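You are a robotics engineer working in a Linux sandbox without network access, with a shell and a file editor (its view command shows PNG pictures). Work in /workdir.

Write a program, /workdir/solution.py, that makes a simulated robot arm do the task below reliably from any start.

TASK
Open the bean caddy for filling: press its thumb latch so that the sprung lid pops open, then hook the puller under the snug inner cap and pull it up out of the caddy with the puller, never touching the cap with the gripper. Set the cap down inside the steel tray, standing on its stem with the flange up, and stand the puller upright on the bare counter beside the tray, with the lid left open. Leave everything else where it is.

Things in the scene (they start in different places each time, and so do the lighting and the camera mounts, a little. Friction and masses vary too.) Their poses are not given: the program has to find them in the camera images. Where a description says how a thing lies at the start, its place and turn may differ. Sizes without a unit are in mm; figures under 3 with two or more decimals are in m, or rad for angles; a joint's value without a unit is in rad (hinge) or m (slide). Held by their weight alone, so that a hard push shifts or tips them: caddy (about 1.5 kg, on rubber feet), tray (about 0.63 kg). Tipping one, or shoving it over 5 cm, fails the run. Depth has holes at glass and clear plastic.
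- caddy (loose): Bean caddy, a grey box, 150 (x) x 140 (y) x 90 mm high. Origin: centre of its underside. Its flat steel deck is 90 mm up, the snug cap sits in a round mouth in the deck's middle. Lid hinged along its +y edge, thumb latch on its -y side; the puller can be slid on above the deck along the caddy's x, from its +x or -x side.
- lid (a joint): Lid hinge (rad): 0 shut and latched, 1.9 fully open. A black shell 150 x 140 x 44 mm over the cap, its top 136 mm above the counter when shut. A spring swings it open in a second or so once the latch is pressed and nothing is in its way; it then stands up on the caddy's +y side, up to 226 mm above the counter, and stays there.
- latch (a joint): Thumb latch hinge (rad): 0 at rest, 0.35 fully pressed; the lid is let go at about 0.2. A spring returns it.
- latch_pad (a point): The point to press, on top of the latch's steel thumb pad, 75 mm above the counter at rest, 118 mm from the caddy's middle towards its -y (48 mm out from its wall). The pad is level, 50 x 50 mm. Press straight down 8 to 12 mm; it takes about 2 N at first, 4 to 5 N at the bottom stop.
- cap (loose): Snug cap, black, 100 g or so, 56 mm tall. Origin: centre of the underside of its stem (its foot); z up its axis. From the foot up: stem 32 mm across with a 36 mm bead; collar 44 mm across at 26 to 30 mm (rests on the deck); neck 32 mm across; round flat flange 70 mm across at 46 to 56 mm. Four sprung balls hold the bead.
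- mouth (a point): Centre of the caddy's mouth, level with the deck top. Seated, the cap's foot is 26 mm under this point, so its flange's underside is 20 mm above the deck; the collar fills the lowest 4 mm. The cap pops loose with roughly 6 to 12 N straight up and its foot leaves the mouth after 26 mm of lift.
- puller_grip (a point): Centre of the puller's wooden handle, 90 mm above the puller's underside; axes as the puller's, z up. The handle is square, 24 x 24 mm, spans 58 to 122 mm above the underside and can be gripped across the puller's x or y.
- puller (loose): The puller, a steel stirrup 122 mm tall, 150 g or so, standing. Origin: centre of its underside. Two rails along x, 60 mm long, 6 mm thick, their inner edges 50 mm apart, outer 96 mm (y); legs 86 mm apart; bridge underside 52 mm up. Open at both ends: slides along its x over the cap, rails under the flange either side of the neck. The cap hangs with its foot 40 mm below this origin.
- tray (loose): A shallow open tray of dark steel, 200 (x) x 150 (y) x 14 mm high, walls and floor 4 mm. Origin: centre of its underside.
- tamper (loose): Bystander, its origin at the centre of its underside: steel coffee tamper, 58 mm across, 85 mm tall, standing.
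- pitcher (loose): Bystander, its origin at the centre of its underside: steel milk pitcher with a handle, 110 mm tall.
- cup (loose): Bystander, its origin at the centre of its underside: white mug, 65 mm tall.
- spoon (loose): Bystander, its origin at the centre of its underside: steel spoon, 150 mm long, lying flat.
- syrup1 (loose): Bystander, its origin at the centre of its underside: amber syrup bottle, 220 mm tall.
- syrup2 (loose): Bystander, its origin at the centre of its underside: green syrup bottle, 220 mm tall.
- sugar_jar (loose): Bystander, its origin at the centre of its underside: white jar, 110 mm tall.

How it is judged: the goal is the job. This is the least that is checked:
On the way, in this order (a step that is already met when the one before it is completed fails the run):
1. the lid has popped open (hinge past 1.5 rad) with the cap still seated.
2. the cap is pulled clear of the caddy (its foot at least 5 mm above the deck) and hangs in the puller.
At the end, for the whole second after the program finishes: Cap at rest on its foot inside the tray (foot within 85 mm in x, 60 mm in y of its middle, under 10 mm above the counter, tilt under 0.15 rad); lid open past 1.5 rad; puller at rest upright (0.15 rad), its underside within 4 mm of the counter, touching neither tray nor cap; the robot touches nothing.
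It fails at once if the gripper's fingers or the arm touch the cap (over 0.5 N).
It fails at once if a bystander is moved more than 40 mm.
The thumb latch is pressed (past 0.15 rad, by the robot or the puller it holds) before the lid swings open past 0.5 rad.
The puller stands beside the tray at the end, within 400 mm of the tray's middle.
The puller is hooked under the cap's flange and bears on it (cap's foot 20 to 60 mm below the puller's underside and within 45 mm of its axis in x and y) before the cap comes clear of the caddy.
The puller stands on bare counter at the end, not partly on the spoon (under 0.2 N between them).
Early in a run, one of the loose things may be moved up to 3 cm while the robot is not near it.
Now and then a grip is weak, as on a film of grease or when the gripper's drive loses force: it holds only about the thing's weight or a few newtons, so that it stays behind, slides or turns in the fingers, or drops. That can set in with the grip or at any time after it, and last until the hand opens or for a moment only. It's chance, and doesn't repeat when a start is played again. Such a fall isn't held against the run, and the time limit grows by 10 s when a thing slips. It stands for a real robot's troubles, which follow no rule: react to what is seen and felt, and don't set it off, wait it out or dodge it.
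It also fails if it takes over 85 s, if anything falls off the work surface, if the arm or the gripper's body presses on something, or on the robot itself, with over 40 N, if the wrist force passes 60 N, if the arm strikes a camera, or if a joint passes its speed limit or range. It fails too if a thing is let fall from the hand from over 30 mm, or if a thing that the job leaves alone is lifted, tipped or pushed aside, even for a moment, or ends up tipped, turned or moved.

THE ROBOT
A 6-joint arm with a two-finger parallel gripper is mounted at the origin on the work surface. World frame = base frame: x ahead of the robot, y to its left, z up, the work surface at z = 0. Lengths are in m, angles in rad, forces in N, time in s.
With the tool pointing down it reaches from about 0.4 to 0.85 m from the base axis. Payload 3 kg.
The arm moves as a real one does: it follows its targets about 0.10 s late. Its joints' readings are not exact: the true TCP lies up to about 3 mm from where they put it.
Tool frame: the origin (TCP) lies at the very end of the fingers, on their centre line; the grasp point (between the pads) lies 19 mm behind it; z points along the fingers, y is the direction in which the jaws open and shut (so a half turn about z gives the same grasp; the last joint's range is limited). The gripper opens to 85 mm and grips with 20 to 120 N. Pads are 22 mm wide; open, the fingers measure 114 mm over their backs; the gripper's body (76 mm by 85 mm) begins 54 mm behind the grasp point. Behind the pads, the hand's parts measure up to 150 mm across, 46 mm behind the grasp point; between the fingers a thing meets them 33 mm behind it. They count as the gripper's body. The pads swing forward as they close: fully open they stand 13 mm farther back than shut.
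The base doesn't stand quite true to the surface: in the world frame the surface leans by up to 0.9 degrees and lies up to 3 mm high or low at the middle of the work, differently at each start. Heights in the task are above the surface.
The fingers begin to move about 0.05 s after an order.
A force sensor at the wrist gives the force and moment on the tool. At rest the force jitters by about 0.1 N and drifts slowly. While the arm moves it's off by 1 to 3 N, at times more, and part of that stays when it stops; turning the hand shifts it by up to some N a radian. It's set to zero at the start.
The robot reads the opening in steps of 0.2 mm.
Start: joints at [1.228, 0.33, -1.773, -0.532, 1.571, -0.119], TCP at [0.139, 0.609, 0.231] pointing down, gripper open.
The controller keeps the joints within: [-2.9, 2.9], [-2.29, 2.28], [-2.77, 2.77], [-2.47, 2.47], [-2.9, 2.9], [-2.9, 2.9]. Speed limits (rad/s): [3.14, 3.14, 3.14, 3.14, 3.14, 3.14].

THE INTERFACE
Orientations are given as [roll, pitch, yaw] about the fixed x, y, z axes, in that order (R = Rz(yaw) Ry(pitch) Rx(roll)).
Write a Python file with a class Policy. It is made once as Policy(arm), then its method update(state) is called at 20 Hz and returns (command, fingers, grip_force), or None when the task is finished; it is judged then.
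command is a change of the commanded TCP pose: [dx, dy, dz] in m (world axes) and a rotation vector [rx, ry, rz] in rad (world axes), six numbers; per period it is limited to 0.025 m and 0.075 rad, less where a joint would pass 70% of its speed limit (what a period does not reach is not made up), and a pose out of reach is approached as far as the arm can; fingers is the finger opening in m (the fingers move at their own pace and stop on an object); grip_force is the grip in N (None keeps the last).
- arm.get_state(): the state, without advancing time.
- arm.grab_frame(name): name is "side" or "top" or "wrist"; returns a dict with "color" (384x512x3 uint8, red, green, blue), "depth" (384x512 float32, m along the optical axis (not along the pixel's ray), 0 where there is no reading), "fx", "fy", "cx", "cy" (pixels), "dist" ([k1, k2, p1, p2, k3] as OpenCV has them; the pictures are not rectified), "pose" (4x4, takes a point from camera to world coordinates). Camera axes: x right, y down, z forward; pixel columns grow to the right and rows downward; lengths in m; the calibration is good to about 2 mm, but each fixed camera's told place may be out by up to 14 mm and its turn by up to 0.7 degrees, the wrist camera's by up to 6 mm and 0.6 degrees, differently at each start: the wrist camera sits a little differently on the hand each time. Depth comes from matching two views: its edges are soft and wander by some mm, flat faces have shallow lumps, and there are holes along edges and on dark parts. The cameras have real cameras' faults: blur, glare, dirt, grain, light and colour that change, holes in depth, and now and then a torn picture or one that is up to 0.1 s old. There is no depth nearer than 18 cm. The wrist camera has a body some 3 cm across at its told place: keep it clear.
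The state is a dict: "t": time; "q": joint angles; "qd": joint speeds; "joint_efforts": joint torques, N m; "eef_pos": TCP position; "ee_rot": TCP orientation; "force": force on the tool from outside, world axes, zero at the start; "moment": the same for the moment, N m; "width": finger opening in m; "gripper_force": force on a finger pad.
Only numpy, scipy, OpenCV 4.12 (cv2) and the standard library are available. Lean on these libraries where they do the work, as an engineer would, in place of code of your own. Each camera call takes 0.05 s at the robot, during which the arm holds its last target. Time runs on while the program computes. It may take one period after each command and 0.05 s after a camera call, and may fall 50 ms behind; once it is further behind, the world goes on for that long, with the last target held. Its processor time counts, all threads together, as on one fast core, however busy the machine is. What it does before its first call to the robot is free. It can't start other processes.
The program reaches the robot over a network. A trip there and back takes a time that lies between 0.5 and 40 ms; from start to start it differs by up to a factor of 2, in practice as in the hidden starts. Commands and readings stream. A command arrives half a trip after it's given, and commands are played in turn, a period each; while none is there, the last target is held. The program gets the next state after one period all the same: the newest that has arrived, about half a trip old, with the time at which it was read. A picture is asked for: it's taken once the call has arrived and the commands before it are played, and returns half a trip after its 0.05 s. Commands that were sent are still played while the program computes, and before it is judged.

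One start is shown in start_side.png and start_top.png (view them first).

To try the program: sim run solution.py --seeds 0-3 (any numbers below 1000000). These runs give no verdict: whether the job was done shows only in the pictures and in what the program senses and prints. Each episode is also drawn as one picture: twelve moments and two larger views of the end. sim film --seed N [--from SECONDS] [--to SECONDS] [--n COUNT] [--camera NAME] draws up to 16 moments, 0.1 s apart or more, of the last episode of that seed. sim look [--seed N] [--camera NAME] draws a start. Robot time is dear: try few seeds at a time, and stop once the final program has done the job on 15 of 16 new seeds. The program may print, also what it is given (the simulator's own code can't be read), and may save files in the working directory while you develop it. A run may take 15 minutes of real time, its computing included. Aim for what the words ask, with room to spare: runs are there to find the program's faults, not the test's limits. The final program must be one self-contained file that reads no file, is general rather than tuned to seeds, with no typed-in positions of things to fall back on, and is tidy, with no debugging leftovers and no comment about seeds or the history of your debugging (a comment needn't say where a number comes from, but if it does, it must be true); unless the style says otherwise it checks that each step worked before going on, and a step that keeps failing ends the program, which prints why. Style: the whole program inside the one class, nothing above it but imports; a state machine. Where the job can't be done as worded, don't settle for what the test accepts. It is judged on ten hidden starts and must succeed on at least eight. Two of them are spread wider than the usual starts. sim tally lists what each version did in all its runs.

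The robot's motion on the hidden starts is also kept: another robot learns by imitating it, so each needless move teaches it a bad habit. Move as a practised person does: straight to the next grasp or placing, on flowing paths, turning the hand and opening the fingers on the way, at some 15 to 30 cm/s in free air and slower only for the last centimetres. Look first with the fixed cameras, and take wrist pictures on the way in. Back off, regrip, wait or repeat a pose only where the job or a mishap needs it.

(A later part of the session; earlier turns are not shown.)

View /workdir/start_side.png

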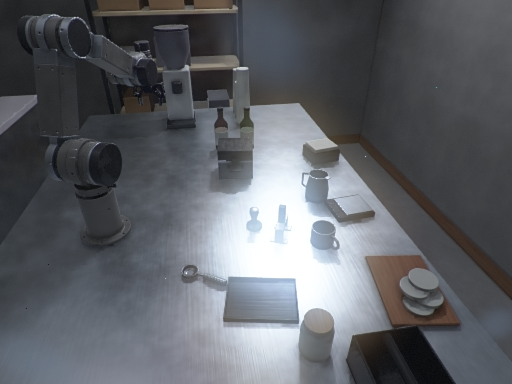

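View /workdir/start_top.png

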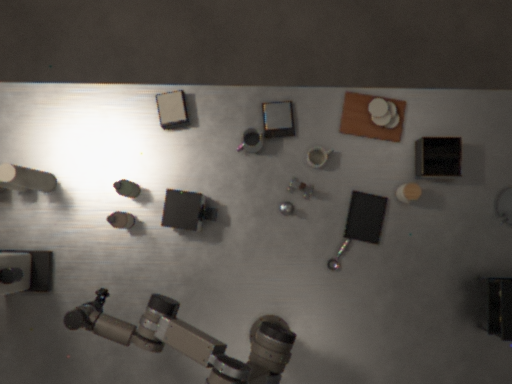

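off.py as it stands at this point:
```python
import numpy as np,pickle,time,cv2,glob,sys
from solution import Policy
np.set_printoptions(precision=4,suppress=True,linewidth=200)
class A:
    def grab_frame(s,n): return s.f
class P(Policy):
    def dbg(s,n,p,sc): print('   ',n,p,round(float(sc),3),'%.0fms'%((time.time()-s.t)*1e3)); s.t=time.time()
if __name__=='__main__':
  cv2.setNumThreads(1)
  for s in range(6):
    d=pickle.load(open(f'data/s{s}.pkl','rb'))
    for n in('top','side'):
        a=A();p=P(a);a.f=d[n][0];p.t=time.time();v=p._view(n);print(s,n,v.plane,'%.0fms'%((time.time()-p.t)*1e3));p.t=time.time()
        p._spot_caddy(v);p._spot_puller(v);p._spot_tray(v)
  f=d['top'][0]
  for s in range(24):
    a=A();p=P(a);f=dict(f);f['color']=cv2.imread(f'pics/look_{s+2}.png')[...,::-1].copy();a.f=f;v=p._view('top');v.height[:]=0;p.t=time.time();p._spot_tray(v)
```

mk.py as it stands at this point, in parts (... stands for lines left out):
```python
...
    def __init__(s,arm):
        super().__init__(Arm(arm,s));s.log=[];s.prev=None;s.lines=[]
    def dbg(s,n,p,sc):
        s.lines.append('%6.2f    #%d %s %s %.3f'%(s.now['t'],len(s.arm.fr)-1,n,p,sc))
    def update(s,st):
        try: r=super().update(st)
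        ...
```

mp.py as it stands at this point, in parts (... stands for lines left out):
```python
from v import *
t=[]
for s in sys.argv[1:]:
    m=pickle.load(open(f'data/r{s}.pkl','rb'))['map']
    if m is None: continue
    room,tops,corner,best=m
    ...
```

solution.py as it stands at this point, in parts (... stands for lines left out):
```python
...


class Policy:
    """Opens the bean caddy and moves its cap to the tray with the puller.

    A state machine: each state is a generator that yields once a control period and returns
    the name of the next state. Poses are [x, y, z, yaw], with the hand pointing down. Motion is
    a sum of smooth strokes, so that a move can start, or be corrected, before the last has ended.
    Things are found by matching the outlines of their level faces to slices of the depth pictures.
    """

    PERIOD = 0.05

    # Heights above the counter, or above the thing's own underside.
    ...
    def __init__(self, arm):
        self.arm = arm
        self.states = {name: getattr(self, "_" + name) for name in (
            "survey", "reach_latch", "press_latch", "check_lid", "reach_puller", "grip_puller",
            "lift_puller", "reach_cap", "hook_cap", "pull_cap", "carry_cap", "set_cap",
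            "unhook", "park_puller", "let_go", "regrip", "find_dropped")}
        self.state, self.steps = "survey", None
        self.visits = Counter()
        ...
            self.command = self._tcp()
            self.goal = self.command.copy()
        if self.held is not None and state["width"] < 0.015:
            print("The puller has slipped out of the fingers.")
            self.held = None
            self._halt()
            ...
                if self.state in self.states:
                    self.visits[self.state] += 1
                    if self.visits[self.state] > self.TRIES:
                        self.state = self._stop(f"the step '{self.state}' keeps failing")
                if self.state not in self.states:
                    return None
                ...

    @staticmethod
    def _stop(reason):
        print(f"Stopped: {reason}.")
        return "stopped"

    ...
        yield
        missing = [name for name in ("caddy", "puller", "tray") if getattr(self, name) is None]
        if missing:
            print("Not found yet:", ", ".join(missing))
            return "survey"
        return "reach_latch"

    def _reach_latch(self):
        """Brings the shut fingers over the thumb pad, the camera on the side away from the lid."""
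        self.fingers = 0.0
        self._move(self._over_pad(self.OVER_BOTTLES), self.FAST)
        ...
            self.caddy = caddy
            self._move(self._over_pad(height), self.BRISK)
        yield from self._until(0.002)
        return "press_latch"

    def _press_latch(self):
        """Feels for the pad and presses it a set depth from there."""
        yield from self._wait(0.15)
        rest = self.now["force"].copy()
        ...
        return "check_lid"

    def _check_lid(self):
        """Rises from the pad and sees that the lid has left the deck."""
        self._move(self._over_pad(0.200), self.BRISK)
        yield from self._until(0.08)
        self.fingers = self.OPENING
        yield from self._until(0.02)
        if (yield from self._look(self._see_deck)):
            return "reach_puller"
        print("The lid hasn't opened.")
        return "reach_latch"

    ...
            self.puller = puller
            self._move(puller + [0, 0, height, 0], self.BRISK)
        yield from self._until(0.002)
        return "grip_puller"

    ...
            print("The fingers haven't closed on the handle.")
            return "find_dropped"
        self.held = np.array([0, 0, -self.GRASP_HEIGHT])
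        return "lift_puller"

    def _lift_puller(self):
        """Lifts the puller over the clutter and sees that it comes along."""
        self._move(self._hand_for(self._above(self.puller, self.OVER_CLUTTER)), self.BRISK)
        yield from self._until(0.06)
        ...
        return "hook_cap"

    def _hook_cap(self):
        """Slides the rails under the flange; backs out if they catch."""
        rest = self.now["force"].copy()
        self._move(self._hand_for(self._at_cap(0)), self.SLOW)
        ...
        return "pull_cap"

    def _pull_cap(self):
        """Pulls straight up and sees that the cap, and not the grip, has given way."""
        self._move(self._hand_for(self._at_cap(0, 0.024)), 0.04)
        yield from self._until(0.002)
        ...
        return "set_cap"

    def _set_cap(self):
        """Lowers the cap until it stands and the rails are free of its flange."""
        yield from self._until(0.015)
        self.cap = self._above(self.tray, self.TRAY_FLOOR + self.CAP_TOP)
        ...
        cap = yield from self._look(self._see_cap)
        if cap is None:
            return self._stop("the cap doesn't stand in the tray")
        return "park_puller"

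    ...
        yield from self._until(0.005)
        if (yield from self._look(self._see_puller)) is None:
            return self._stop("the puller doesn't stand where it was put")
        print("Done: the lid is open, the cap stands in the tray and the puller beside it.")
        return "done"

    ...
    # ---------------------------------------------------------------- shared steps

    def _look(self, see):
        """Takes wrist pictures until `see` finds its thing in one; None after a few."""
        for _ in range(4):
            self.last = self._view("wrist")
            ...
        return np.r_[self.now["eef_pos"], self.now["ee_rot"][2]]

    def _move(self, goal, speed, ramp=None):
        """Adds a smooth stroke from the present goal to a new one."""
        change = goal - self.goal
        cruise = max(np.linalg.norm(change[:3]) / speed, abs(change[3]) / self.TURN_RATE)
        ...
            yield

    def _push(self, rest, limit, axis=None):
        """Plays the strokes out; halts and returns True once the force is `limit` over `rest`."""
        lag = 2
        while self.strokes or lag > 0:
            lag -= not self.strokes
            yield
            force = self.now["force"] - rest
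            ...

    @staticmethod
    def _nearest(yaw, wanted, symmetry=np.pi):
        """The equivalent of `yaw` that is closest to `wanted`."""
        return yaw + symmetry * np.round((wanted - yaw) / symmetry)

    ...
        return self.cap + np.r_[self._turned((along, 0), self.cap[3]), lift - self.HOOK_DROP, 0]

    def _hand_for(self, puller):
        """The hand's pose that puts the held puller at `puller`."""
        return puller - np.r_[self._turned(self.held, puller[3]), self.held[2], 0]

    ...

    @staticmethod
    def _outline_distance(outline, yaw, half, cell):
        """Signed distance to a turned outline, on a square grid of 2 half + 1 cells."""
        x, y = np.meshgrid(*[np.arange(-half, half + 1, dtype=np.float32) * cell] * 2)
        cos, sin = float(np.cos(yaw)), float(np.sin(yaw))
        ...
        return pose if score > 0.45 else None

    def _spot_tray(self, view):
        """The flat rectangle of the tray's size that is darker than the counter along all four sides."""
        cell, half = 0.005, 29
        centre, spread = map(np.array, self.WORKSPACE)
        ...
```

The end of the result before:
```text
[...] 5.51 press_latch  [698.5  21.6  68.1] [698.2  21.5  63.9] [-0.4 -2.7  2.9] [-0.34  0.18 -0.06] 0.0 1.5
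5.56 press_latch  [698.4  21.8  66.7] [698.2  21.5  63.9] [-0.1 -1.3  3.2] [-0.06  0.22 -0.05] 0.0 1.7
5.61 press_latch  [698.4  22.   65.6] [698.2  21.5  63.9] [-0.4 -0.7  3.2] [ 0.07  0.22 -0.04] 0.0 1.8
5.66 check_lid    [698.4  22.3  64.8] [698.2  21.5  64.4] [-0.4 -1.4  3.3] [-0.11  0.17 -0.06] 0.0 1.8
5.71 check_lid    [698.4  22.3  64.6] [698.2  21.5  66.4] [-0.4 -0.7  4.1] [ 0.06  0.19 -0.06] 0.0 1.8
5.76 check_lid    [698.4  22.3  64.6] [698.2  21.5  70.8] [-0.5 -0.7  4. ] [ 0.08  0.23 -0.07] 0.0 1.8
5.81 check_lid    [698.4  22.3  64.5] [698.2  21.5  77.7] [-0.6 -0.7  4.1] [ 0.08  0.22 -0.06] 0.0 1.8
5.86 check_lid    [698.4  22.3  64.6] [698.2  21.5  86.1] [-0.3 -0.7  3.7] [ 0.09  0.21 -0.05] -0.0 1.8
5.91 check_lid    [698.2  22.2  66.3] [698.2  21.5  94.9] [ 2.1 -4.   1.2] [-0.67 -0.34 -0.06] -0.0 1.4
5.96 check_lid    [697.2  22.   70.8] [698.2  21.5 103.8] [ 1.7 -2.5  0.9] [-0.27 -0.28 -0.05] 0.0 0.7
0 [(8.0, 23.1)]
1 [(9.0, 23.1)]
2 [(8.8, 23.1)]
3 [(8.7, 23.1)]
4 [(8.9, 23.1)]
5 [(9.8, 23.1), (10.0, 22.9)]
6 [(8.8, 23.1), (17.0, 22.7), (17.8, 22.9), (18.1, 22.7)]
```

```bash
cd /workdir; cat > solution.py <<'E'
from collections import Counter, deque
from types import SimpleNamespace

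import cv2
import numpy as np
from scipy.spatial.transform import Rotation


class Policy:
    """Opens the bean caddy and moves its cap to the tray with the puller.

    A state machine: each state is a generator that yields once a control period and returns
    the name of the next state. Poses are [x, y, z, yaw], with the hand pointing down. Motion is
    a sum of smooth strokes, so that a move can start, or be corrected, before the last has ended.
    Things are found by matching the outlines of their level faces to slices of the depth pictures.
    The held puller and the cap are measured in the same wrist pictures, so that the error in the
    camera's mounting cancels between them.
    """

    PERIOD = 0.05
    TRIES = 5                    # visits to one state before the program gives up

    # Heights above each thing's own underside.
    LID_TOP, DECK, PAD_TOP = 0.136, 0.090, 0.075
    HANDLE_TOP, BRIDGE_TOP, RAIL_TOP = 0.122, 0.058, 0.006
    TRAY_RIM, TRAY_FLOOR = 0.014, 0.004
    CAP_TOP = 0.056
    CAP_HANG = 0.040             # the hanging cap's foot under the puller
    CAP_SEATED = 0.030           # the seated cap's top over the deck

    # Outlines, as lists of rectangles (x, y, length, width) and circles (radius,).
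    LID = [(0, 0, 0.150, 0.140)]
    PAD = [(0, -0.118, 0.050, 0.050)]
    HANDLE = [(0, 0, 0.024, 0.024)]
    BRIDGE = [(0, 0, 0.030, 0.096)]
    RAILS = [(0, 0.0365, 0.060, 0.023), (0, -0.0365, 0.060, 0.023)]
    FOOTPRINT = [(0, 0, 0.060, 0.096)]
    FLANGE = [(0.035,)]
    TRAY = [(0, 0, 0.200, 0.150)]
    TRAY_WALLS = [(0.098, 0, 0.006, 0.150), (-0.098, 0, 0.006, 0.150),
                  (0, 0.073, 0.200, 0.006), (0, -0.073, 0.200, 0.006)]

    WORKSPACE = ((0.55, 0.0), (0.30, 0.60))    # centre and half size of the area searched
    REACH = (0.42, 0.80)
    OVER_CLUTTER, OVER_BOTTLES = 0.138, 0.255
    PRESS_AT = (0, -0.127)       # in the caddy's frame; the fingertips' near edge meets the pad's middle
    PRESS = (0, 0.0015, -0.0098)    # the pad swings a little towards the caddy as it goes down
    GRASP_HEIGHT = 0.079         # fingertips over the puller's underside
    HOOK_DROP = 0.022            # flange top over the puller's underside while the rails slide
    HOOK_RUN = 0.078             # from the cap's axis to where the rails are clear of it
    OPENING, GRIP = 0.060, 80.0
    FAST, LADEN, BRISK, SLOW, TURN_RATE = 0.28, 0.24, 0.18, 0.08, 1.4

    def __init__(self, arm):
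        self.arm = arm
        self.states = {name: getattr(self, "_" + name) for name in (
            "survey", "reach_latch", "press_latch", "check_lid", "reach_puller", "grip_puller",
            "lift_puller", "reach_cap", "hook_cap", "pull_cap", "carry_cap", "set_cap", "unhook",
            "check_cap", "park_puller", "let_go", "regrip", "find_puller", "realign")}
        self.state, self.steps = "survey", None
        self.visits = Counter()

        self.now = self.command = self.goal = None
        self.strokes = []
        self.fingers = 0.085
        self.forces = deque(maxlen=7)

        self.lenses = {}
        self.mount = None            # the hand's pose in the wrist camera's frame
        self.last = None             # the newest wrist view
        self.counter = np.zeros(3)   # z = a x + b y + c, as the wrist camera sees it
        self.tray_views = []

        self.caddy = self.puller = self.tray = self.cap = self.spot = None
        self.cap_is = "seated"       # then "out", then "placed"
        self.base = 0.0              # the standing puller's underside over the counter
        self.park_height = self.OVER_CLUTTER
        self.held = None             # the puller's origin from the TCP while gripped; z is up
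        self.felt_width = 0.0
        self.look_again = 0

    def update(self, state):
        self.now = state
        self.forces.append(state["force"])
        if self.command is None:
            self.command = np.r_[state["eef_pos"], state["ee_rot"][2]]
            self.goal = self.command.copy()
        if self.held is not None:
            self._watch_grip()
        while True:
            if self.steps is None:
                self.visits[self.state] += 1
                if self.visits[self.state] > self.TRIES:
                    self.state = self._stop(f"the step '{self.state}' keeps failing")
                if self.state not in self.states:
                    return None
                self.steps = self.states[self.state]()
            try:
                next(self.steps)
                break
            except StopIteration as result:
                self.state, self.steps = result.value, None
        step = sum((stroke.popleft() for stroke in self.strokes), np.zeros(4))
        self.strokes = [stroke for stroke in self.strokes if stroke]
        self.command = self.command + step
        return np.r_[step[:3], 0, 0, step[3]], self.fingers, self.GRIP

    def _watch_grip(self):
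        """A change in the opening means that the handle has slid: looks until it has stopped."""
        width = self.now["width"]
        if width < 0.015:
            print("The puller has slipped out of the fingers.")
            self.held = None
            self._halt()
            self.state, self.steps = "find_puller", None
            return
        self.look_again -= 1
        felt = abs(width - self.felt_width) > 0.0003
        if felt or self.look_again == 0:
            self.felt_width, before = width, self._slide()
            self._see_held(self._view("wrist"))
            if felt or self._slide() > before + 0.001:
                self.look_again = 4

    @staticmethod
    def _stop(reason):
        print(f"Stopped: {reason}.")
        return "stopped"

    # ---------------------------------------------------------------- the job's states

    def _survey(self):
        """Finds the caddy, the puller and the tray roughly, with the fixed cameras in turn."""
        if self.mount is None:
            hand = np.eye(4)
            hand[:3, :3] = Rotation.from_euler("xyz", self.now["ee_rot"]).as_matrix()
            hand[:3, 3] = self.now["eef_pos"]
            self.mount = np.linalg.inv(self.arm.grab_frame("wrist")["pose"]) @ hand
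        view = self._view("top" if self.visits["survey"] % 2 else "side")
        if self.caddy is None:
            self.caddy = self._spot_caddy(view)
        if self.puller is None:
            self.puller = self._spot_puller(view)
        if self.tray is None:
            self.tray = self._spot_tray(view)
        yield
        missing = [name for name in ("caddy", "puller", "tray") if getattr(self, name) is None]
        if missing:
            print("Not found yet:", ", ".join(missing))
            return "survey"
        return "reach_latch" if self.cap_is == "seated" else "carry_cap"

    def _reach_latch(self):
        """Brings the shut fingers over the thumb pad, the camera on the side away from the lid."""
        self.fingers = 0.0
        self._move(self._over_pad(self.OVER_BOTTLES), self.FAST)
        for near, see, height in ((0.07, self._see_caddy, 0.160), (0.02, self._see_pad, self.PAD_TOP + 0.011)):
            yield from self._until(near)
            self.caddy = yield from self._look(see)
            if self.caddy is None:
                print("The shut caddy isn't under the hand.")
                return "survey"
            self._move(self._over_pad(height), self.BRISK)
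        yield from self._until(0.001)
        return "press_latch"

    def _press_latch(self):
        """Feels for the pad and presses it a set depth from there."""
        rest = self._rest_force()
        self._shift(-0.026, 0.03)
        while self.strokes:
            yield
            if self.now["gripper_force"] > 0.4 or self.now["force"][2] - rest[2] > 2.5:
                self._halt()
                touch = np.r_[self.goal[:2], self.now["eef_pos"][2], self.goal[3]]
                self._move(touch + self._offset(self.PRESS, self.caddy[3]), 0.03)
                yield from self._push(rest, 8.0, upward=True)
                break
        return "check_lid"

    def _check_lid(self):
        """Rises from the pad and sees that the lid has left the deck."""
        self._move(self._over_pad(0.205), self.BRISK)
        yield from self._until(0.09)
        self.fingers = self.OPENING
        yield from self._until(0.025)
        if (yield from self._look(self._see_deck)) is None:
            print("The lid hasn't opened.")
            return "reach_latch"
        between = max(self.goal[3] + 1.0, np.arctan2(self.puller[1], self.puller[0]) - 0.9)
        self.puller[3] = self._nearest(self.puller[3], between)
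        return "reach_puller"

    def _reach_puller(self):
        """Comes down over the handle, the jaws across the rails and the camera along them."""
        self.fingers = self.OPENING
        self._move(self._above(self.puller, self.base + 0.205), self.FAST)
        for near, height in ((0.04, 0.155), (0.015, self.GRASP_HEIGHT)):
            yield from self._until(near)
            puller = yield from self._look(self._see_puller)
            if puller is None:
                return "find_puller"
            self.puller = puller
            self._move(self._above(puller, self.base + height), self.BRISK)
        yield from self._until(0.002)
        return "grip_puller"

    def _grip_puller(self):
        """Shuts the fingers and checks their opening and force."""
        self.fingers = 0.0
        for _ in range(14):
            yield
            if self.now["gripper_force"] > 0.5 * self.GRIP:
                break
        if not 0.020 < self.now["width"] < 0.028:
            print("The fingers haven't shut on the handle.")
            yield from self._release()
            return "find_puller"
        if self.now["gripper_force"] < 0.25 * self.GRIP:
            print("The grip is weak.")
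            yield from self._release()
            return "grip_puller"
        self.held = np.array([0, 0, -self.GRASP_HEIGHT])
        self.felt_width, self.look_again = self.now["width"], 0
        if self.cap is not None and (self.cap_is == "out" or np.linalg.norm((self.cap - self.puller)[:2]) < 0.09):
            self._shift(0.009, self.SLOW)
            return "realign"
        return "lift_puller"

    def _lift_puller(self):
        """Lifts the puller over the clutter and sees that it comes along."""
        height = self.OVER_CLUTTER + (self.CAP_HANG if self.cap_is == "out" else 0)
        self._move(self._hand_for(self._above(self.puller, height)), self.BRISK)
        yield from self._until(0.04)
        if (yield from self._look(self._see_held)) is None or self._slide() > 0.008:
            print("The puller has slid in the fingers.")
            return "regrip"
        yield from self._until(0.03)
        if self.cap_is == "placed":
            return "check_cap"
        if self.cap_is == "seated":
            self.cap = self._above(self.caddy, self.DECK + self.CAP_SEATED)
            self.cap[3] = self._nearest(self.caddy[3], np.arctan2(self.caddy[1], self.caddy[0]))
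        elif (yield from self._look(self._see_hanging)) is not None:
            return "carry_cap"
        else:
            self.cap = self._above(self.puller, self.CAP_TOP)
        return "reach_cap"

    def _reach_cap(self):
        """Lowers the rails in front of the cap, level with its neck."""
        self._move(self._hand_for(self._above(self._at_cap(-self.HOOK_RUN), self.OVER_CLUTTER)), self.FAST)
        for near, lift in ((0.025, 0.018), (0.008, 0.0)):
            yield from self._until(near)
            cap = yield from self._look(self._see_cap)
            if self._slide() > 0.020 or abs(self.held[0]) > 0.008:
                print("The puller has slid or turned in the fingers.")
                return "regrip"
            if cap is None:
                return self._stop("the cap isn't to be seen standing flange up")
            self.cap = cap
            if self.cap_is == "seated" and self._lid_overhangs(self.last):
                return self._stop("the lid hasn't swung right open")
            self._move(self._hand_for(self._at_cap(-self.HOOK_RUN, lift)), self.SLOW)
        yield from self._until(0.004)
        return "hook_cap"

    def _hook_cap(self):
        """Slides the rails under the flange; backs out if they catch."""
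        self._move(self._hand_for(self._at_cap(0)), self.SLOW)
        if (yield from self._push(self._rest_force(), 6.0)):
            print("The rails have caught on the way in.")
            self._move(self._hand_for(self._at_cap(-self.HOOK_RUN, 0.002)), self.SLOW)
            yield from self._until(0.003)
            self._shift(0.030, self.BRISK)
            return "reach_cap"
        return "pull_cap"

    def _pull_cap(self):
        """Pulls straight up and sees that the cap, and not the grip, has given way."""
        before, rest = self._slide(), self._rest_force()
        self._move(self._hand_for(self._at_cap(0, 0.028)), 0.04)
        while self.strokes and self._slide() < before + 0.004:
            yield
            if np.linalg.norm(self.now["force"] - rest) > 30:
                return self._stop("the cap is stuck")
        cap = yield from self._look(self._see_hanging)
        if cap is None or self._slide() > before + 0.004:
            print("The cap hasn't come up, or the puller has slid in the fingers.")
            self.puller = self._at_cap(0)
            self.base = self.DECK if self.cap_is == "seated" else 0.004
            return "regrip"
        self.cap_is = "out"
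        self._move(self._hand_for(self._above(self.cap, self.OVER_CLUTTER + self.CAP_HANG)), self.BRISK)
        yield from self._until(0.025)
        return "carry_cap"

    def _carry_cap(self):
        """Carries the cap over the tray."""
        height = self.OVER_CLUTTER + self.CAP_HANG
        self.tray[3] = self._nearest(self.tray[3], np.arctan2(self.tray[1], self.tray[0]))
        self._move(self._hand_for(self._above(self.tray, height)), self.LADEN)
        yield from self._until(0.08)
        self.tray = yield from self._look(self._see_tray)
        if self.tray is None:
            print("The tray isn't under the hand.")
            return "survey"
        self.tray_views = [self.last]
        self._move(self._hand_for(self._above(self.tray, height)), self.BRISK)
        yield from self._until(0.02)
        return "set_cap"

    def _set_cap(self):
        """Lowers the cap until it stands and the rails are free of its flange."""
        self.cap = self._above(self.tray, self.TRAY_FLOOR + self.CAP_TOP)
        self._move(self._hand_for(self._at_cap(0, 0.020)), self.BRISK)
        yield from self._wait(0.25)
        self.tray_views.append(self._view("wrist"))
        yield
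        self._choose_spot()
        yield from self._until(0.004)
        if (yield from self._look(self._see_hanging)) is None:
            return self._stop("the cap no longer hangs in the puller")
        self.cap = self._above(self.tray, self.TRAY_FLOOR + self.CAP_TOP)
        self._move(self._hand_for(self._at_cap(0)), 0.05)
        self.cap_is = "placed"
        if (yield from self._push(self._rest_force(), 4.0, upward=True)):
            self._shift(0.004, self.SLOW)
            return "realign"
        return "unhook"

    def _unhook(self):
        """Slides the rails out from under the flange, starting gently."""
        self._move(self._hand_for(self._at_cap(-self.HOOK_RUN)), self.SLOW, ramp=0.5)
        if (yield from self._push(self._rest_force(), 4.5, until=0.006)):
            print("The rails have caught on the way out.")
            self._shift(0.002, self.SLOW)
            return "realign"
        return "check_cap"

    def _check_cap(self):
        """Rises beside the cap and sees that it stands well inside the tray."""
        goal = self._hand_for(self._above(self._at_cap(-self.HOOK_RUN), self.park_height))
        goal[2] = max(goal[2], self.goal[2])
        self._move(goal, self.BRISK)
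        yield from self._until(0.012)
        cap = yield from self._look(self._see_cap)
        if cap is None or abs(self._height(cap) - self.TRAY_FLOOR - self.CAP_TOP) > 0.004:
            return self._stop("the cap doesn't stand on its stem")
        if np.any(np.abs(self._offset(cap - self.tray, -self.tray[3])[:2]) > (0.070, 0.050)):
            return self._stop("the cap isn't well inside the tray")
        return "park_puller"

    def _park_puller(self):
        """Stands the puller on bare counter beside the tray."""
        for across in (0.12, 0.24):
            if self.spot is None:
                lookout = self._above(self.tray + [-0.05, -np.sign(self.tray[1]) * across, 0, 0], 0.18)
                self._move(np.r_[self.goal[:2], self._hand_for(lookout)[2:]], self.BRISK)
                yield from self._until(0.04)
                self._move(self._hand_for(lookout), self.FAST)
                yield from self._until(0.005)
                self.tray_views.append(self._view("wrist"))
                self._choose_spot()
        if self.spot is None:
            return self._stop("there is no bare counter to be seen beside the tray")
        self.puller, self.base = self.spot.copy(), 0.0
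        yield from self._stand()
        return "let_go"

    def _let_go(self):
        """Opens the hand, withdraws it and sees that the puller stands on the counter."""
        yield from self._release()
        self._move(self._above(self.puller, 0.185), self.BRISK)
        yield from self._until(0.002)
        if (yield from self._look(self._see_puller)) is None or self.base > 0.003:
            print("The puller doesn't stand on the counter.")
            return "find_puller"
        print("Done: the lid is open, the cap stands in the tray and the puller beside it.")
        return "done"

    # ---------------------------------------------------------------- states after a mishap

    def _regrip(self):
        """Stands the puller down again and takes a fresh grip."""
        self._halt()
        yield from self._stand()
        grasp = self._above(self.puller, self.base + self.GRASP_HEIGHT) - self._offset((0, self.held[1], 0), self.puller[3])
        yield from self._release()
        self._move(grasp, self.SLOW)
        yield from self._until(0.001)
        return "grip_puller"

    def _find_puller(self):
        """Looks from higher up for the puller, standing on the counter, in the tray or on the deck."""
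        self._move(self._above(self.goal, self.DECK + 0.205), self.BRISK)
        yield from self._until(0.02)
        self.fingers = self.OPENING
        yield from self._wait(0.4)
        puller = yield from self._look(self._see_puller_anywhere)
        for camera in ("side", "top"):
            if puller is None:
                puller, self.base = self._spot_puller(self._view(camera)), 0.0
        if puller is None:
            return self._stop("the puller isn't to be seen standing upright")
        bearing = np.arctan2(puller[1], puller[0])
        puller[3] = self._nearest(puller[3], np.clip(self.goal[3], bearing - 0.9, bearing + 0.9))
        self.puller = puller
        self._move(np.r_[puller[:2], self.goal[2], puller[3]], self.FAST)
        yield from self._until(0.05)
        return "reach_puller"

    def _realign(self):
        """Brings rails that are already part-way round the cap level with its neck."""
        yield from self._until(0.001)
        cap = yield from self._look(self._see_cap_in_puller)
        if cap is None:
            self.puller = self.goal + self._offset(self.held, self.goal[3])
            return "lift_puller"
        cap[3] = self.goal[3]
        self.cap = cap
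        along = self._offset(self.goal - self._hand_for(cap), -cap[3])[0]
        goal = self._hand_for(self._at_cap(along))
        for step in (np.r_[goal[:2], self.goal[2:]], goal):
            self._move(step, 0.04)
            yield from self._until(0.0005)
        return "unhook" if self.cap_is == "placed" else "hook_cap"

    # ---------------------------------------------------------------- steps shared by states

    def _look(self, see):
        """Takes wrist pictures until `see` finds its thing in one; None after a few."""
        for _ in range(4):
            found = see(self._view("wrist"))
            if found is not None:
                return found
            yield from self._wait(0.15)
        return None

    def _stand(self):
        """Takes the held puller to its standing place and lowers it until it is felt to stand."""
        over = self._hand_for(self._above(self.puller, self.base + 0.020))
        self._move(np.r_[over[:2], self.goal[2], over[3]], self.BRISK)
        yield from self._until(0.015)
        self._shift(min(over[2] - self.goal[2], 0), self.BRISK)
        yield from self._until(0.003)
        self._see_held(self._view("wrist"))
        rest = self._rest_force()
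        margin = 0.006 if self.base > 0.05 else 0.002    # on the deck a rail may meet the cap's collar
        self._move(self._hand_for(self._above(self.puller, self.base + margin)), self.SLOW)
        if not (yield from self._push(rest, 4.0, upward=True, until=0.0005)):
            self._shift(-margin - 0.006, 0.01)
            yield from self._push(rest, 2.5, upward=True)
        self._shift(max(self.now["eef_pos"][2] - self.goal[2] - 0.001, 0), self.SLOW)

    def _release(self):
        self.held = None
        self.fingers = self.OPENING
        for _ in range(20):
            yield
            if self.now["width"] > 0.038:
                break

    # ---------------------------------------------------------------- motion

    def _move(self, goal, speed, ramp=None):
        """Adds a smooth stroke from the present goal to a new one."""
        change = goal - self.goal
        cruise = max(np.linalg.norm(change[:3]) / speed, abs(change[3]) / self.TURN_RATE)
        ramp = ramp or 0.1 + 1.2 * speed
        profile = np.convolve(np.ones(max(2, int(np.ceil(cruise / self.PERIOD)))),
                              np.hanning(round(ramp / self.PERIOD) + 2)[1:-1])
        self.strokes.append(deque(change * share for share in profile / profile.sum()))
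        self.goal = np.array(goal, float)

    def _shift(self, rise, speed):
        self._move(self.goal + [0, 0, rise, 0], speed)

    def _halt(self):
        self.strokes = []
        self.goal = self.command.copy()

    def _to_go(self):
        """The distance from the command to the goal, a radian counting as 0.1 m."""
        return np.linalg.norm((self.goal - self.command) * [1, 1, 1, 0.1])

    def _until(self, distance):
        while self._to_go() > distance:
            yield

    def _wait(self, seconds):
        for _ in range(round(seconds / self.PERIOD)):
            yield

    def _rest_force(self):
        return np.median(self.forces, axis=0)

    def _push(self, rest, limit, upward=False, until=None):
        """Plays the strokes out; halts and returns True once the force is `limit` over `rest`.

        Ends `until` short of the goal or, without that, when the arm has caught up with it.
        """
        lag = 2
        while (self.strokes or lag > 0) if until is None else self._to_go() > until:
            lag -= not self.strokes
            yield
            force = self.now["force"] - rest
            if (force[2] if upward else np.linalg.norm(force)) > limit:
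                self._halt()
                return True
        return False

    # ---------------------------------------------------------------- geometry

    @staticmethod
    def _offset(vector, yaw):
        """`vector` turned about the vertical, as a change of pose."""
        cos, sin = np.cos(yaw), np.sin(yaw)
        return np.array([cos * vector[0] - sin * vector[1], sin * vector[0] + cos * vector[1], vector[2], 0])

    @staticmethod
    def _nearest(yaw, wanted, symmetry=np.pi):
        """The equivalent of `yaw` that is closest to `wanted`."""
        return yaw + symmetry * np.round((wanted - yaw) / symmetry)

    def _height(self, pose):
        return pose[2] - self.counter @ [pose[0], pose[1], 1]

    def _above(self, pose, height):
        """`pose`, moved to `height` over the counter."""
        return pose + [0, 0, height - self._height(pose), 0]

    def _over_pad(self, height):
        pad = self.caddy + self._offset((*self.PRESS_AT, 0), self.caddy[3])
        pad[3] = self._nearest(self.caddy[3] - np.pi / 2, 0, 2 * np.pi)
        return self._above(pad, height)

    def _at_cap(self, along, lift=0.0):
        """The puller's pose `along` its x from the cap, its rails `lift` over the cap's neck."""
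        return self.cap + self._offset((along, 0, lift - self.HOOK_DROP), self.cap[3])

    def _hand_for(self, puller):
        """The hand's pose that puts the held puller at `puller`."""
        return puller - self._offset(self.held, puller[3])

    def _slide(self):
        """How far the puller has slid down in the fingers since it was gripped."""
        return -self.GRASP_HEIGHT - self.held[2]

    # ---------------------------------------------------------------- pictures

    def _view(self, camera):
        """A new view; a wrist picture whose counter is at odds with the last one's is taken again."""
        view = self._unpack(camera)
        if camera == "wrist":
            if self.last is not None:
                jump = (view.plane - self.counter) @ [view.hand[0], view.hand[1], 1]
                if abs(jump) > 0.002 + 0.02 * np.linalg.norm((view.hand - self.last.hand)[:2]):
                    view = self._unpack(camera)
            self.last, self.counter = view, view.plane
        return view

    def _unpack(self, camera):
        """Takes a picture, rectifies it and gives each pixel its world point and its height."""
        frame = self.arm.grab_frame(camera)
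        if camera not in self.lenses:
            matrix = np.array([[frame["fx"], 0, frame["cx"]], [0, frame["fy"], frame["cy"]], [0, 0, 1]])
            rows, columns = frame["depth"].shape
            maps = cv2.initUndistortRectifyMap(matrix, np.asarray(frame["dist"]), None, matrix,
                                               (columns, rows), cv2.CV_32FC1)
            pixels = np.dstack([*np.meshgrid(np.arange(columns), np.arange(rows)), np.ones((rows, columns))])
            self.lenses[camera] = matrix, maps, np.float32(pixels @ np.linalg.inv(matrix).T)
        matrix, maps, rays = self.lenses[camera]
        pose = np.asarray(frame["pose"])
        depth = cv2.remap(cv2.medianBlur(frame["depth"], 3), *maps, cv2.INTER_NEAREST)
        depth[depth <= 0] = np.nan
        points = cv2.transform(rays * depth[..., None], pose[:3])
        plane = self._fit_counter(points, 0.0012 if camera == "wrist" else 0.008)
        view = SimpleNamespace(points=points, plane=plane, project=matrix @ np.linalg.inv(pose)[:3],
                               height=cv2.transform(points, np.array([[-plane[0], -plane[1], 1, -plane[2]]])))
        if camera == "wrist":
            hand = pose @ self.mount
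            yaw = self._nearest(np.arctan2(hand[1, 0], hand[0, 0]), self.command[3], 2 * np.pi)
            view.hand = np.r_[hand[:3, 3], yaw]
        else:
            view.grey = cv2.remap(cv2.cvtColor(frame["color"], cv2.COLOR_RGB2GRAY), *maps, cv2.INTER_LINEAR)
        return view

    def _fit_counter(self, points, noise):
        """The counter's plane among the points; the last one known if too little of it shows."""
        sample = points[::6, ::6].reshape(-1, 3).astype(float)
        sample = sample[(np.abs(sample[:, 2]) < 0.05) & (np.hypot(sample[:, 0], sample[:, 1]) < 1.0)]
        if len(sample) < 150:
            return self.counter
        design = np.c_[sample[:, :2], np.ones(len(sample))]
        plane = self.counter + [0, 0, np.percentile(sample[:, 2] - design @ self.counter, 35)]
        for band in noise * np.array([4, 2, 2, 1, 1, 1, 1]):
            near = np.abs(sample[:, 2] - design @ plane) < band
            if near.sum() < 100:
                return self.counter
            plane = np.linalg.lstsq(design[near], sample[near, 2], rcond=None)[0]
        return plane

    @staticmethod
    def _from_above(view, image, height, corner, size, cell):
        """`image` mapped onto a level grid `height` over the counter; columns are x, rows y."""
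        grid = np.array([[cell, 0, corner[0]], [0, cell, corner[1]], [0, 0, 1]])
        level = np.array([[1, 0, 0], [0, 1, 0], view.plane + [0, 0, height], [0, 0, 1]])
        return cv2.warpPerspective(image, view.project @ level @ grid, size,
                                   flags=cv2.INTER_LINEAR | cv2.WARP_INVERSE_MAP)

    @staticmethod
    def _outline_distance(outline, yaw, half, cell):
        """Signed distance to a turned outline, on a square grid of 2 half + 1 cells."""
        x, y = np.meshgrid(*[np.arange(-half, half + 1, dtype=np.float32) * cell] * 2)
        cos, sin = float(np.cos(yaw)), float(np.sin(yaw))
        u, v = cos * x + sin * y, cos * y - sin * x
        return np.min([np.hypot(u, v) - part[0] if len(part) == 1 else
                       np.maximum(np.abs(u - part[0]) - part[2] / 2, np.abs(v - part[1]) - part[3] / 2)
                       for part in outline], axis=0)

    def _match(self, view, faces, centre, spread, yaws, cell, tolerance, rim):
        """The pose within `spread` of `centre` where the faces fit best, and its score (1 at most).

        Faces are (height, outline). A slice is +1 where the picture shows a surface at the face's
        height, -1 where it shows something lower and 0 where it can't tell. A face should give +1
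        within `rim` inside its outline and -1 within `rim` outside it.
        """
        steps = np.ceil(np.broadcast_to(spread, 2) / cell).astype(int)
        scores = np.zeros((len(yaws), 2 * steps[1] + 1, 2 * steps[0] + 1), np.float32)
        for height, outline in faces:
            extent = max(part[0] if len(part) == 1 else
                         np.hypot(abs(part[0]) + part[2] / 2, abs(part[1]) + part[3] / 2) for part in outline)
            half = int((extent + rim) / cell) + 1
            evidence = np.float32(np.abs(view.height - height) < tolerance) - (view.height < height - tolerance)
            layer = self._from_above(view, evidence, height, np.asarray(centre[:2]) - (steps + half) * cell,
                                     tuple(2 * (steps + half) + 1), cell)
            for score, yaw in zip(scores, yaws):
                distance = self._outline_distance(outline, yaw, half, cell)
                template = np.float32(np.clip(-distance / cell, -1, 1) * (np.abs(distance) < rim))
                inside, outside = np.maximum(template, 0), np.minimum(template, 0)
                template = inside / inside.sum() - outside / outside.sum()
                score += cv2.matchTemplate(layer, template, cv2.TM_CCORR) / (2 * len(faces))
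        turn, row, column = np.unravel_index(scores.argmax(), scores.shape)
        yaw = yaws[turn]
        if 0 < turn < len(yaws) - 1:
            before, best, after = scores[turn - 1:turn + 2].max(axis=(1, 2))
            yaw += (yaws[1] - yaws[0]) * (after - before) / (2 * (2 * best - before - after) + 1e-9)
        x, y = np.asarray(centre[:2]) + (np.array([column, row]) - steps) * cell
        return np.array([x, y, view.plane @ [x, y, 1], yaw]), float(scores.max())

    def _heights_in(self, view, pose, box):
        """The heights of the view's points in the rectangle (x, y, length, width) in `pose`'s frame."""
        points = view.points[::2, ::2]
        u, v = self._offset((points[..., 0] - pose[0], points[..., 1] - pose[1], 0), -pose[3])[:2]
        return view.height[::2, ::2][(np.abs(u - box[0]) < box[2] / 2) & (np.abs(v - box[1]) < box[3] / 2)]

    @staticmethod
    def _levels(heights, low, high, count):
        """Up to `count` heights between `low` and `high` at which level faces lie, the largest first."""
        heights, levels = heights[(heights > low) & (heights < high)], []
        while len(levels) < count and len(heights) >= 20:
            counts, edges = np.histogram(heights, np.arange(low, high + 0.002, 0.001))
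            peak = edges[np.convolve(counts, np.ones(3), "same").argmax()] + 0.0005
            levels.append(float(np.median(heights[np.abs(heights - peak) < 0.002])))
            heights = heights[np.abs(heights - peak) > 0.004]
        return levels

    def _match_level(self, view, outline, pose, spread, levels):
        """The pose of the face with this outline, at whichever of the levels it fits best, or None."""
        best = (0.12, None)
        for level in levels:
            found, score = self._match(view, ((level, outline),), pose, spread, [pose[3]], 0.001, 0.003, 0.005)
            if score > best[0]:
                best = (score, found + [0, 0, level, 0])
        return best[1]

    # ---------------------------------------------------------------- things in the fixed cameras

    def _puller_faces(self, base):
        return (base + self.HANDLE_TOP, self.HANDLE), (base + self.BRIDGE_TOP, self.BRIDGE)

    def _spot_caddy(self, view):
        """A square at the lid's height; the pad tells which of its sides is the front."""
        square = ((self.LID_TOP, [(0, 0, 0.145, 0.145)]),)
        box, _ = self._match(view, square, *self.WORKSPACE, np.arange(-4, 4) * np.pi / 16, 0.006, 0.018, 0.03)
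        pose, score = self._match(view, ((self.LID_TOP, self.LID), (self.PAD_TOP, self.PAD)), box, 0.012,
                                  box[3] + np.arange(-2, 2) * np.pi / 2, 0.004, 0.015, 0.016)
        pose[3] = self._nearest(box[3], pose[3], np.pi / 2)
        return pose if score > 0.3 else None

    def _spot_puller(self, view):
        pose, score = self._match(view, self._puller_faces(0), *self.WORKSPACE, np.arange(-7, 8) * np.pi / 12,
                                  0.004, 0.022, 0.012)
        return pose if score > 0.53 else None

    def _spot_tray(self, view):
        """The flat rectangle of the tray's size that is darker than the counter along all four sides."""
        cell, half = 0.005, 29
        centre, spread = map(np.array, self.WORKSPACE)
        steps = np.round(spread / cell).astype(int)
        grid = self.TRAY_RIM / 2, centre - (steps + half) * cell, tuple(2 * (steps + half) + 1), cell
        shade = self._from_above(view, np.log(np.float32(view.grey) + 10), *grid)
        raised = self._from_above(view, np.float32(view.height > 0.025), *grid)
        flat = cv2.blur(raised, (25, 25))[half:-half, half:-half] < 0.1
        sides = ((0.1, 0, 0.012, 0.13), (-0.1, 0, 0.012, 0.13), (0, 0.075, 0.18, 0.012), (0, -0.075, 0.18, 0.012))
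        best = (0.3, None)
        for yaw in np.arange(-8, 8) * np.pi / 16:
            contrasts = []
            for x, y, length, width in sides:
                outer, inner = (np.float32(self._outline_distance(
                    [(x + step * np.sign(x), y + step * np.sign(y), length, width)], yaw, half, cell) < 0)
                    for step in (0.012, -0.012))
                contrasts.append(cv2.matchTemplate(shade, outer / outer.sum() - inner / inner.sum(), cv2.TM_CCORR))
            _, score, _, place = cv2.minMaxLoc((np.min(contrasts, axis=0) + 0.25 * np.mean(contrasts, axis=0)) * flat)
            if score > best[0]:
                best = (score, np.r_[centre + (np.array(place) - steps) * cell, 0, yaw])
        return best[1]

    # ---------------------------------------------------------------- things in the wrist camera

    def _see_caddy(self, view):
        pose, score = self._match(view, ((self.LID_TOP, self.LID), (self.PAD_TOP, self.PAD)), self.caddy, 0.085,
                                  self.caddy[3] + np.arange(-3, 4) * 0.07, 0.0025, 0.005, 0.008)
        return pose if score > 0.25 else None

    def _see_pad(self, view):
        pose, score = self._match(view, ((self.PAD_TOP, self.PAD),), self.caddy, 0.035, [self.caddy[3]],
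                                  0.002, 0.004, 0.008)
        return pose if score > 0.3 else None

    def _see_deck(self, view):
        """True if the front of the deck shows, which the shut lid hides; else None."""
        heights = self._heights_in(view, self.caddy, (0, -0.028, 0.125, 0.056))
        return True if np.sum(np.abs(heights - self.DECK) < 0.004) > 25 else None

    def _lid_overhangs(self, view):
        """True if something stands high over the back of the deck."""
        deck = np.r_[self.cap[:3], self.caddy[3]]
        return np.sum(self._heights_in(view, deck, (0, 0.03, 0.05, 0.05)) > self.DECK + 0.045) > 100

    def _see_puller(self, view):
        """The standing puller's pose, close to where it is expected; notes what height it stands at."""
        rough, _ = self._match(view, self._puller_faces(self.base), self.puller, 0.085,
                               self.puller[3] + np.arange(-2, 3) * 0.2, 0.003, 0.008, 0.009)
        top = self.base + self.HANDLE_TOP
        for level in self._levels(self._heights_in(view, rough, (0, 0, 0.03, 0.03)), top - 0.008, top + 0.010, 1):
            pose, score = self._match(view, self._puller_faces(level - self.HANDLE_TOP), rough, 0.005,
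                                      rough[3] + np.arange(-2, 3) * 0.05, 0.001, 0.005, 0.005)
            if score > 0.35:
                self.base = level - self.HANDLE_TOP
                return pose
        return None

    def _see_puller_anywhere(self, view):
        best = (0.35, None)
        for base in (0.003, self.DECK + 0.002):
            pose, score = self._match(view, self._puller_faces(base), view.hand, 0.15,
                                      np.arange(-7, 8) * np.pi / 12, 0.003, 0.009, 0.009)
            if score > best[0]:
                best, self.base = (score, pose), base
        return best[1]

    def _see_held(self, view):
        """The held puller's pose, from its rails. If it has slid, the hand rises to make up for that."""
        hand = view.hand
        expected = self._height(hand) + self.held[2] + self.RAIL_TOP
        heights = np.concatenate([self._heights_in(view, hand, (0.02, side, 0.035, 0.025)) for side in (-0.038, 0.038)])
        rails = self._match_level(view, self.RAILS, hand, 0.02, self._levels(heights, expected - 0.045, expected + 0.007, 3))
        if rails is None:
            return None
        puller = rails - [0, 0, self.RAIL_TOP, 0]
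        before, self.held = self._slide(), self._offset(puller - hand, -hand[3])[:3]
        if self._slide() > before + 0.001:
            self._shift(self._slide() - before, self.SLOW)
        return puller

    def _see_flange(self, view, near, spread, below, above):
        """The middle of the flange's top, from `below` under the pose `near` to `above` over it."""
        heights = self._heights_in(view, near, (0, 0, 0.05 + 2 * spread, 0.05 + 2 * spread))
        levels = self._levels(heights, self._height(near) - below, self._height(near) + above, 2)
        return self._match_level(view, self.FLANGE, near, spread, levels)

    def _see_cap(self, view):
        """The cap that stands in front of the held puller."""
        if self._see_held(view) is None:
            return None
        return self._see_flange(view, self.cap, 0.04, 0.012, 0.012)

    def _see_hanging(self, view):
        """The cap, if its flange lies on the rails."""
        puller = self._see_held(view)
        if puller is None:
            return None
        return self._see_flange(view, puller + [0, 0, self.CAP_TOP - self.CAP_HANG, 0], 0.015, 0.004, 0.005)

    def _see_cap_in_puller(self, view):
        """The cap, if its flange is over the rails at any height."""
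        puller = self._see_held(view)
        if puller is None:
            return None
        cap = self._see_flange(view, puller + self._offset((0.025, 0, 0.012), puller[3]), 0.05, 0, 0.042)
        if cap is None or np.any(np.abs(self._offset(cap - puller, -puller[3])[:2]) > (0.070, 0.015)):
            return None
        return cap

    def _see_tray(self, view):
        pose, score = self._match(view, ((self.TRAY_RIM - 0.002, self.TRAY_WALLS),), self.tray, 0.085,
                                  self.tray[3] + np.arange(-4, 5) * 0.06, 0.003, 0.005, 0.010)
        return pose if score > 0.33 else None

    def _choose_spot(self):
        """Picks the handiest place by the tray that was seen to be bare, and the height to get there at."""
        cell, half = 0.005, 60
        size, corner = 2 * half + 1, self.tray[:2] - half * cell
        bare, tops = np.zeros((size, size), bool), np.zeros((size, size), np.float32)
        for view in self.tray_views:
            heights = cv2.medianBlur(np.nan_to_num(view.height, nan=-1.0), 5)
            bare |= self._from_above(view, np.float32(np.abs(heights) < 0.002), 0, corner, (size, size), cell) > 0.5
            points, heights = view.points[::2, ::2, :2], heights[::2, ::2]
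            in_hand = (np.linalg.norm(points - view.hand[:2], axis=2) < 0.08) & (heights > 0.125)
            smooth = cv2.morphologyEx(heights, cv2.MORPH_GRADIENT, np.ones((3, 3), np.uint8)) < 0.012
            raised = (heights > 0.0025) & smooth & ~in_hand & np.isfinite(points[..., 0])
            cells = np.round((points[raised] - corner) / cell).astype(int)
            inside = ((cells >= 0) & (cells < size)).all(axis=1)
            np.maximum.at(tops, (cells[inside, 1], cells[inside, 0]), heights[raised][inside])
        unseen = cv2.morphologyEx(np.uint8(~bare), cv2.MORPH_OPEN, np.ones((5, 5), np.uint8)) > 0
        from_tray = self._outline_distance(self.TRAY, self.tray[3], half, cell)
        room = cv2.distanceTransform(np.uint8(~(unseen | (tops > 0) | (from_tray < 0))), cv2.DIST_L2, 5) * cell

        x, y = np.meshgrid(corner[0] + cell * np.arange(size), corner[1] + cell * np.arange(size))
        start = self._at_cap(-self.HOOK_RUN)
        travel = np.hypot(x - start[0], y - start[1]) + from_tray
        travel[(np.hypot(x, y) < self.REACH[0]) | (np.hypot(x, y) > self.REACH[1])] = np.inf
        lowest, self.spot = np.inf, None
        for turn in (0, -np.pi / 4, np.pi / 4, -np.pi / 2):
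            footprint = np.uint8(self._outline_distance(self.FOOTPRINT, start[3] + turn, 12, cell) < 0)
            gap = cv2.erode(room, footprint, borderValue=0)
            cost = np.where(gap > 0.018, travel + 0.08 * abs(turn) + 5 * np.maximum(0.035 - gap, 0), np.inf)
            index = np.unravel_index(cost.argmin(), cost.shape)
            if cost[index] < lowest:
                lowest, self.spot = cost[index], np.array([x[index], y[index], 0, start[3] + turn])
        if self.spot is not None:
            ends = [tuple(int(value) for value in (end[:2] - corner) / cell) for end in (start, self.spot)]
            path = cv2.line(np.zeros((size, size), np.uint8), *ends, 1, round(0.14 / cell)) > 0
            blind = path & unseen & (from_tray > 0.05)
            tallest = max(tops[path].max(), self.TRAY_FLOOR + self.CAP_TOP, 0.115 if blind.sum() > 60 else 0)
            self.park_height = min(tallest + 0.020, self.OVER_CLUTTER)
E
python3 - <<'E'
s=open('solution.py').read()
s=s.replace('''        u, v = self._offset((points[..., 0] - pose[0], points[..., 1] - pose[1], 0), -pose[3])[:2]
''','''        x, y, cos, sin = points[..., 0] - pose[0], points[..., 1] - pose[1], np.cos(pose[3]), np.sin(pose[3])
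        u, v = cos * x + sin * y, cos * y - sin * x
''')
open('solution.py','w').write(s)
m=open('mk.py').read()
m=m.replace('''    def dbg(s''','''        for n in dir(s):
            if n.startswith(('_see_','_spot_','_lid_over')): setattr(s,n,s.wrap(n,getattr(s,n)))
    def wrap(s,n,f):
        def g(*a):
            t=time.process_time();s.sc=[];r=f(*a)
            if n=='_see_held': s.dbg(n,None if r is None else s.held,s.sc)
            elif n not in('_see_cap','_see_hanging'): s.dbg(n,r,s.sc)
            return r
        return g
    def _match(s,*a):
        r=super()._match(*a);s.sc.append(round(r[1],2));return r
    def _choose_spot(s):
        super()._choose_spot();s.dbg('spot',s.spot,s.park_height)
    def dbg(s''').replace("%s %s %.3f","%s %s %s")
open('mk.py','w').write(m)
E
cat > off2.py <<'E'
# offline: plane fits, runner-up scores and deck counts on recorded frames
from off import *
cv2.setNumThreads(1)
for s in range(7):
    d=pickle.load(open(f'data/r{s}.pkl','rb'));a=A();p=Policy(a);p.command=np.zeros(4);p.mount=np.eye(4)
    a.f=d['fr'][1];v=p._view('top');p.caddy=p._spot_caddy(v);pu=p._spot_puller(v);tr=p._spot_tray(v)
    v.height[np.hypot(v.points[...,0]-pu[0],v.points[...,1]-pu[1])<.06]=np.nan
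    print(s,p.caddy,pu,tr,'2nd puller',round(p._match(v,p._puller_faces(0),*p.WORKSPACE,np.arange(-7,8)*np.pi/12,.004,.022,.012)[1],2))
    v.height[np.hypot(v.points[...,0]-tr[0],v.points[...,1]-tr[1])<.1]=1;print('  2nd tray',p._spot_tray(v))
    o=[]
    for i,f in enumerate(d['fr'][2:]):
        a.f=f;v=p._unpack('wrist');p.counter=v.plane;o.append(v.plane*1e3)
        if i==0:p.caddy=p._see_caddy(v);print('  ',p.caddy,end='')
        if i==1:p.caddy=p._see_pad(v);print(p.caddy,end='')
        if i<3:print(' deck',np.sum(abs(p._heights_in(v,p.caddy,(0,-.028,.125,.056))-.09)<.004),end='')
    print();print(np.array(o).T[:2].round(0))
E
python3 off2.py
```

```text
0 [ 0.556   0.244   0.0128 -0.3382] [ 0.646   0.032   0.0103 -1.8326] [ 0.54   -0.18    0.     -0.3927] 2nd puller 0.43
  2nd tray None
   [ 0.551   0.2565  0.0076 -0.3505] deck 0[ 0.553   0.2545  0.0076 -0.3505] deck 0 deck 1011
[[ 6.  8.  8.  9.  9.  9. -1. -3. -3. -3.  4.  2.  2.  3.  4.]
 [19. 16. 16. 17. 16. 16. 24. 24. 24. 25. 20. 24. 23. 23. 22.]]
1 [0.628  0.242  0.003  0.3369] [ 0.526  -0.076   0.0018  0.2836] [ 0.595 -0.26   0.     0.   ] 2nd puller 0.43
  2nd tray None
   [0.6405 0.227  0.0009 0.3279] deck 0[0.6425 0.225  0.0014 0.3279] deck 0 deck 183
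[[-14. -12. -12. -14. -14. -14. -17. -18. -18. -18. -14. -12. -12. -12. -11. -11.]
 [ 11.  11.  11.   8.   6.   6.   7.   7.   7.   7.   7.   7.   7.   7.   5.   5.]]
2 [ 0.606   0.154   0.0134 -0.0053] [ 0.574  -0.132   0.0094 -0.2428] [ 0.545  -0.445   0.     -0.1963] 2nd puller 0.43
  2nd tray None
   [ 0.5885  0.159  -0.0003 -0.0203] deck 0[ 0.5925  0.161   0.0006 -0.0203] deck 0 deck 252
[[-2. -2. -2.  1.  3.  3.  1.  1.  1.  1.  5.  6.  6.  6. 11. 11.]
 [17. 19. 19. 14. 12. 13. 13. 13. 13. 13. 11. 10. 10. 10.  8.  8.]]
3 [0.622  0.244  0.0051 0.067 ] [ 0.514  -0.108   0.0051 -0.3183] [ 0.55  -0.375  0.     0.   ] 2nd puller 0.39
  2nd tray None
   [0.6245 0.2665 0.0037 0.067 ] deck 0[0.6245 0.2645 0.0039 0.067 ] deck 0 deck 182
[[16. 19. 18. 16. 15. 15.  9.  8.  8.  8. 15. 15. 15. 16. 15. 15.]
 [17. 16. 17. 18. 17. 17. 15. 15. 15. 15. 14. 14. 14. 14.  8.  8.]]
4 [ 0.598   0.218  -0.0071 -0.29  ] [ 0.426   0.036  -0.0044  0.3393] [ 0.515 -0.195  0.     0.   ] 2nd puller 0.41
  2nd tray None
   [ 0.6105  0.2255 -0.003  -0.2841] deck 0[ 0.6085  0.2235 -0.0023 -0.2841] deck 0 deck 76
[[ -8.  -5.  -6.  -6. -12. -13. -13. -14. -14. -14. -14. -11.  -9. -10.  -9.  -8.  -8.]
 [  9.   8.   9.   9.   7.   5.   5.   7.   7.   8.   7.   6.   5.   5.   5.   4.   4.]]
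5 [ 0.676   0.142  -0.0004  0.1333] [ 0.522  -0.04   -0.0025  0.721 ] [ 0.555  -0.435   0.     -0.1963] 2nd puller 0.44
  2nd tray None
   [ 0.6785  0.1495 -0.0008  0.123 ] deck 0[ 0.6785  0.1475 -0.0005  0.123 ] deck 0 deck 56
[[-2. -1. -1. -1.  1.  2.  2. -1. -1. -1. -2.  3.  4.  4.  4.  6.  6.]
 [20. 21. 21. 21. 18. 18. 18. 19. 19. 19. 19. 17. 16. 16. 16. 14. 14.]]
6 [ 0.478   0.154   0.0084 -0.1051] [ 0.566  -0.084   0.009  -0.1162] [ 0.645  -0.245   0.      0.1963] 2nd puller 0.43
  2nd tray None
   [ 0.473   0.179   0.01   -0.0625] deck 0[ 0.475   0.177   0.0102 -0.0625] deck 0 deck 235
[[ -9.  -6.  -7. -11. -12. -12. -16. -17. -16. -16. -13. -12. -12. -12. -11. -11.]
 [ 15.  14.  14.  14.  13.  13.  13.  13.  13.  13.  11.  11.  11.  10.   9.  10.]]
```

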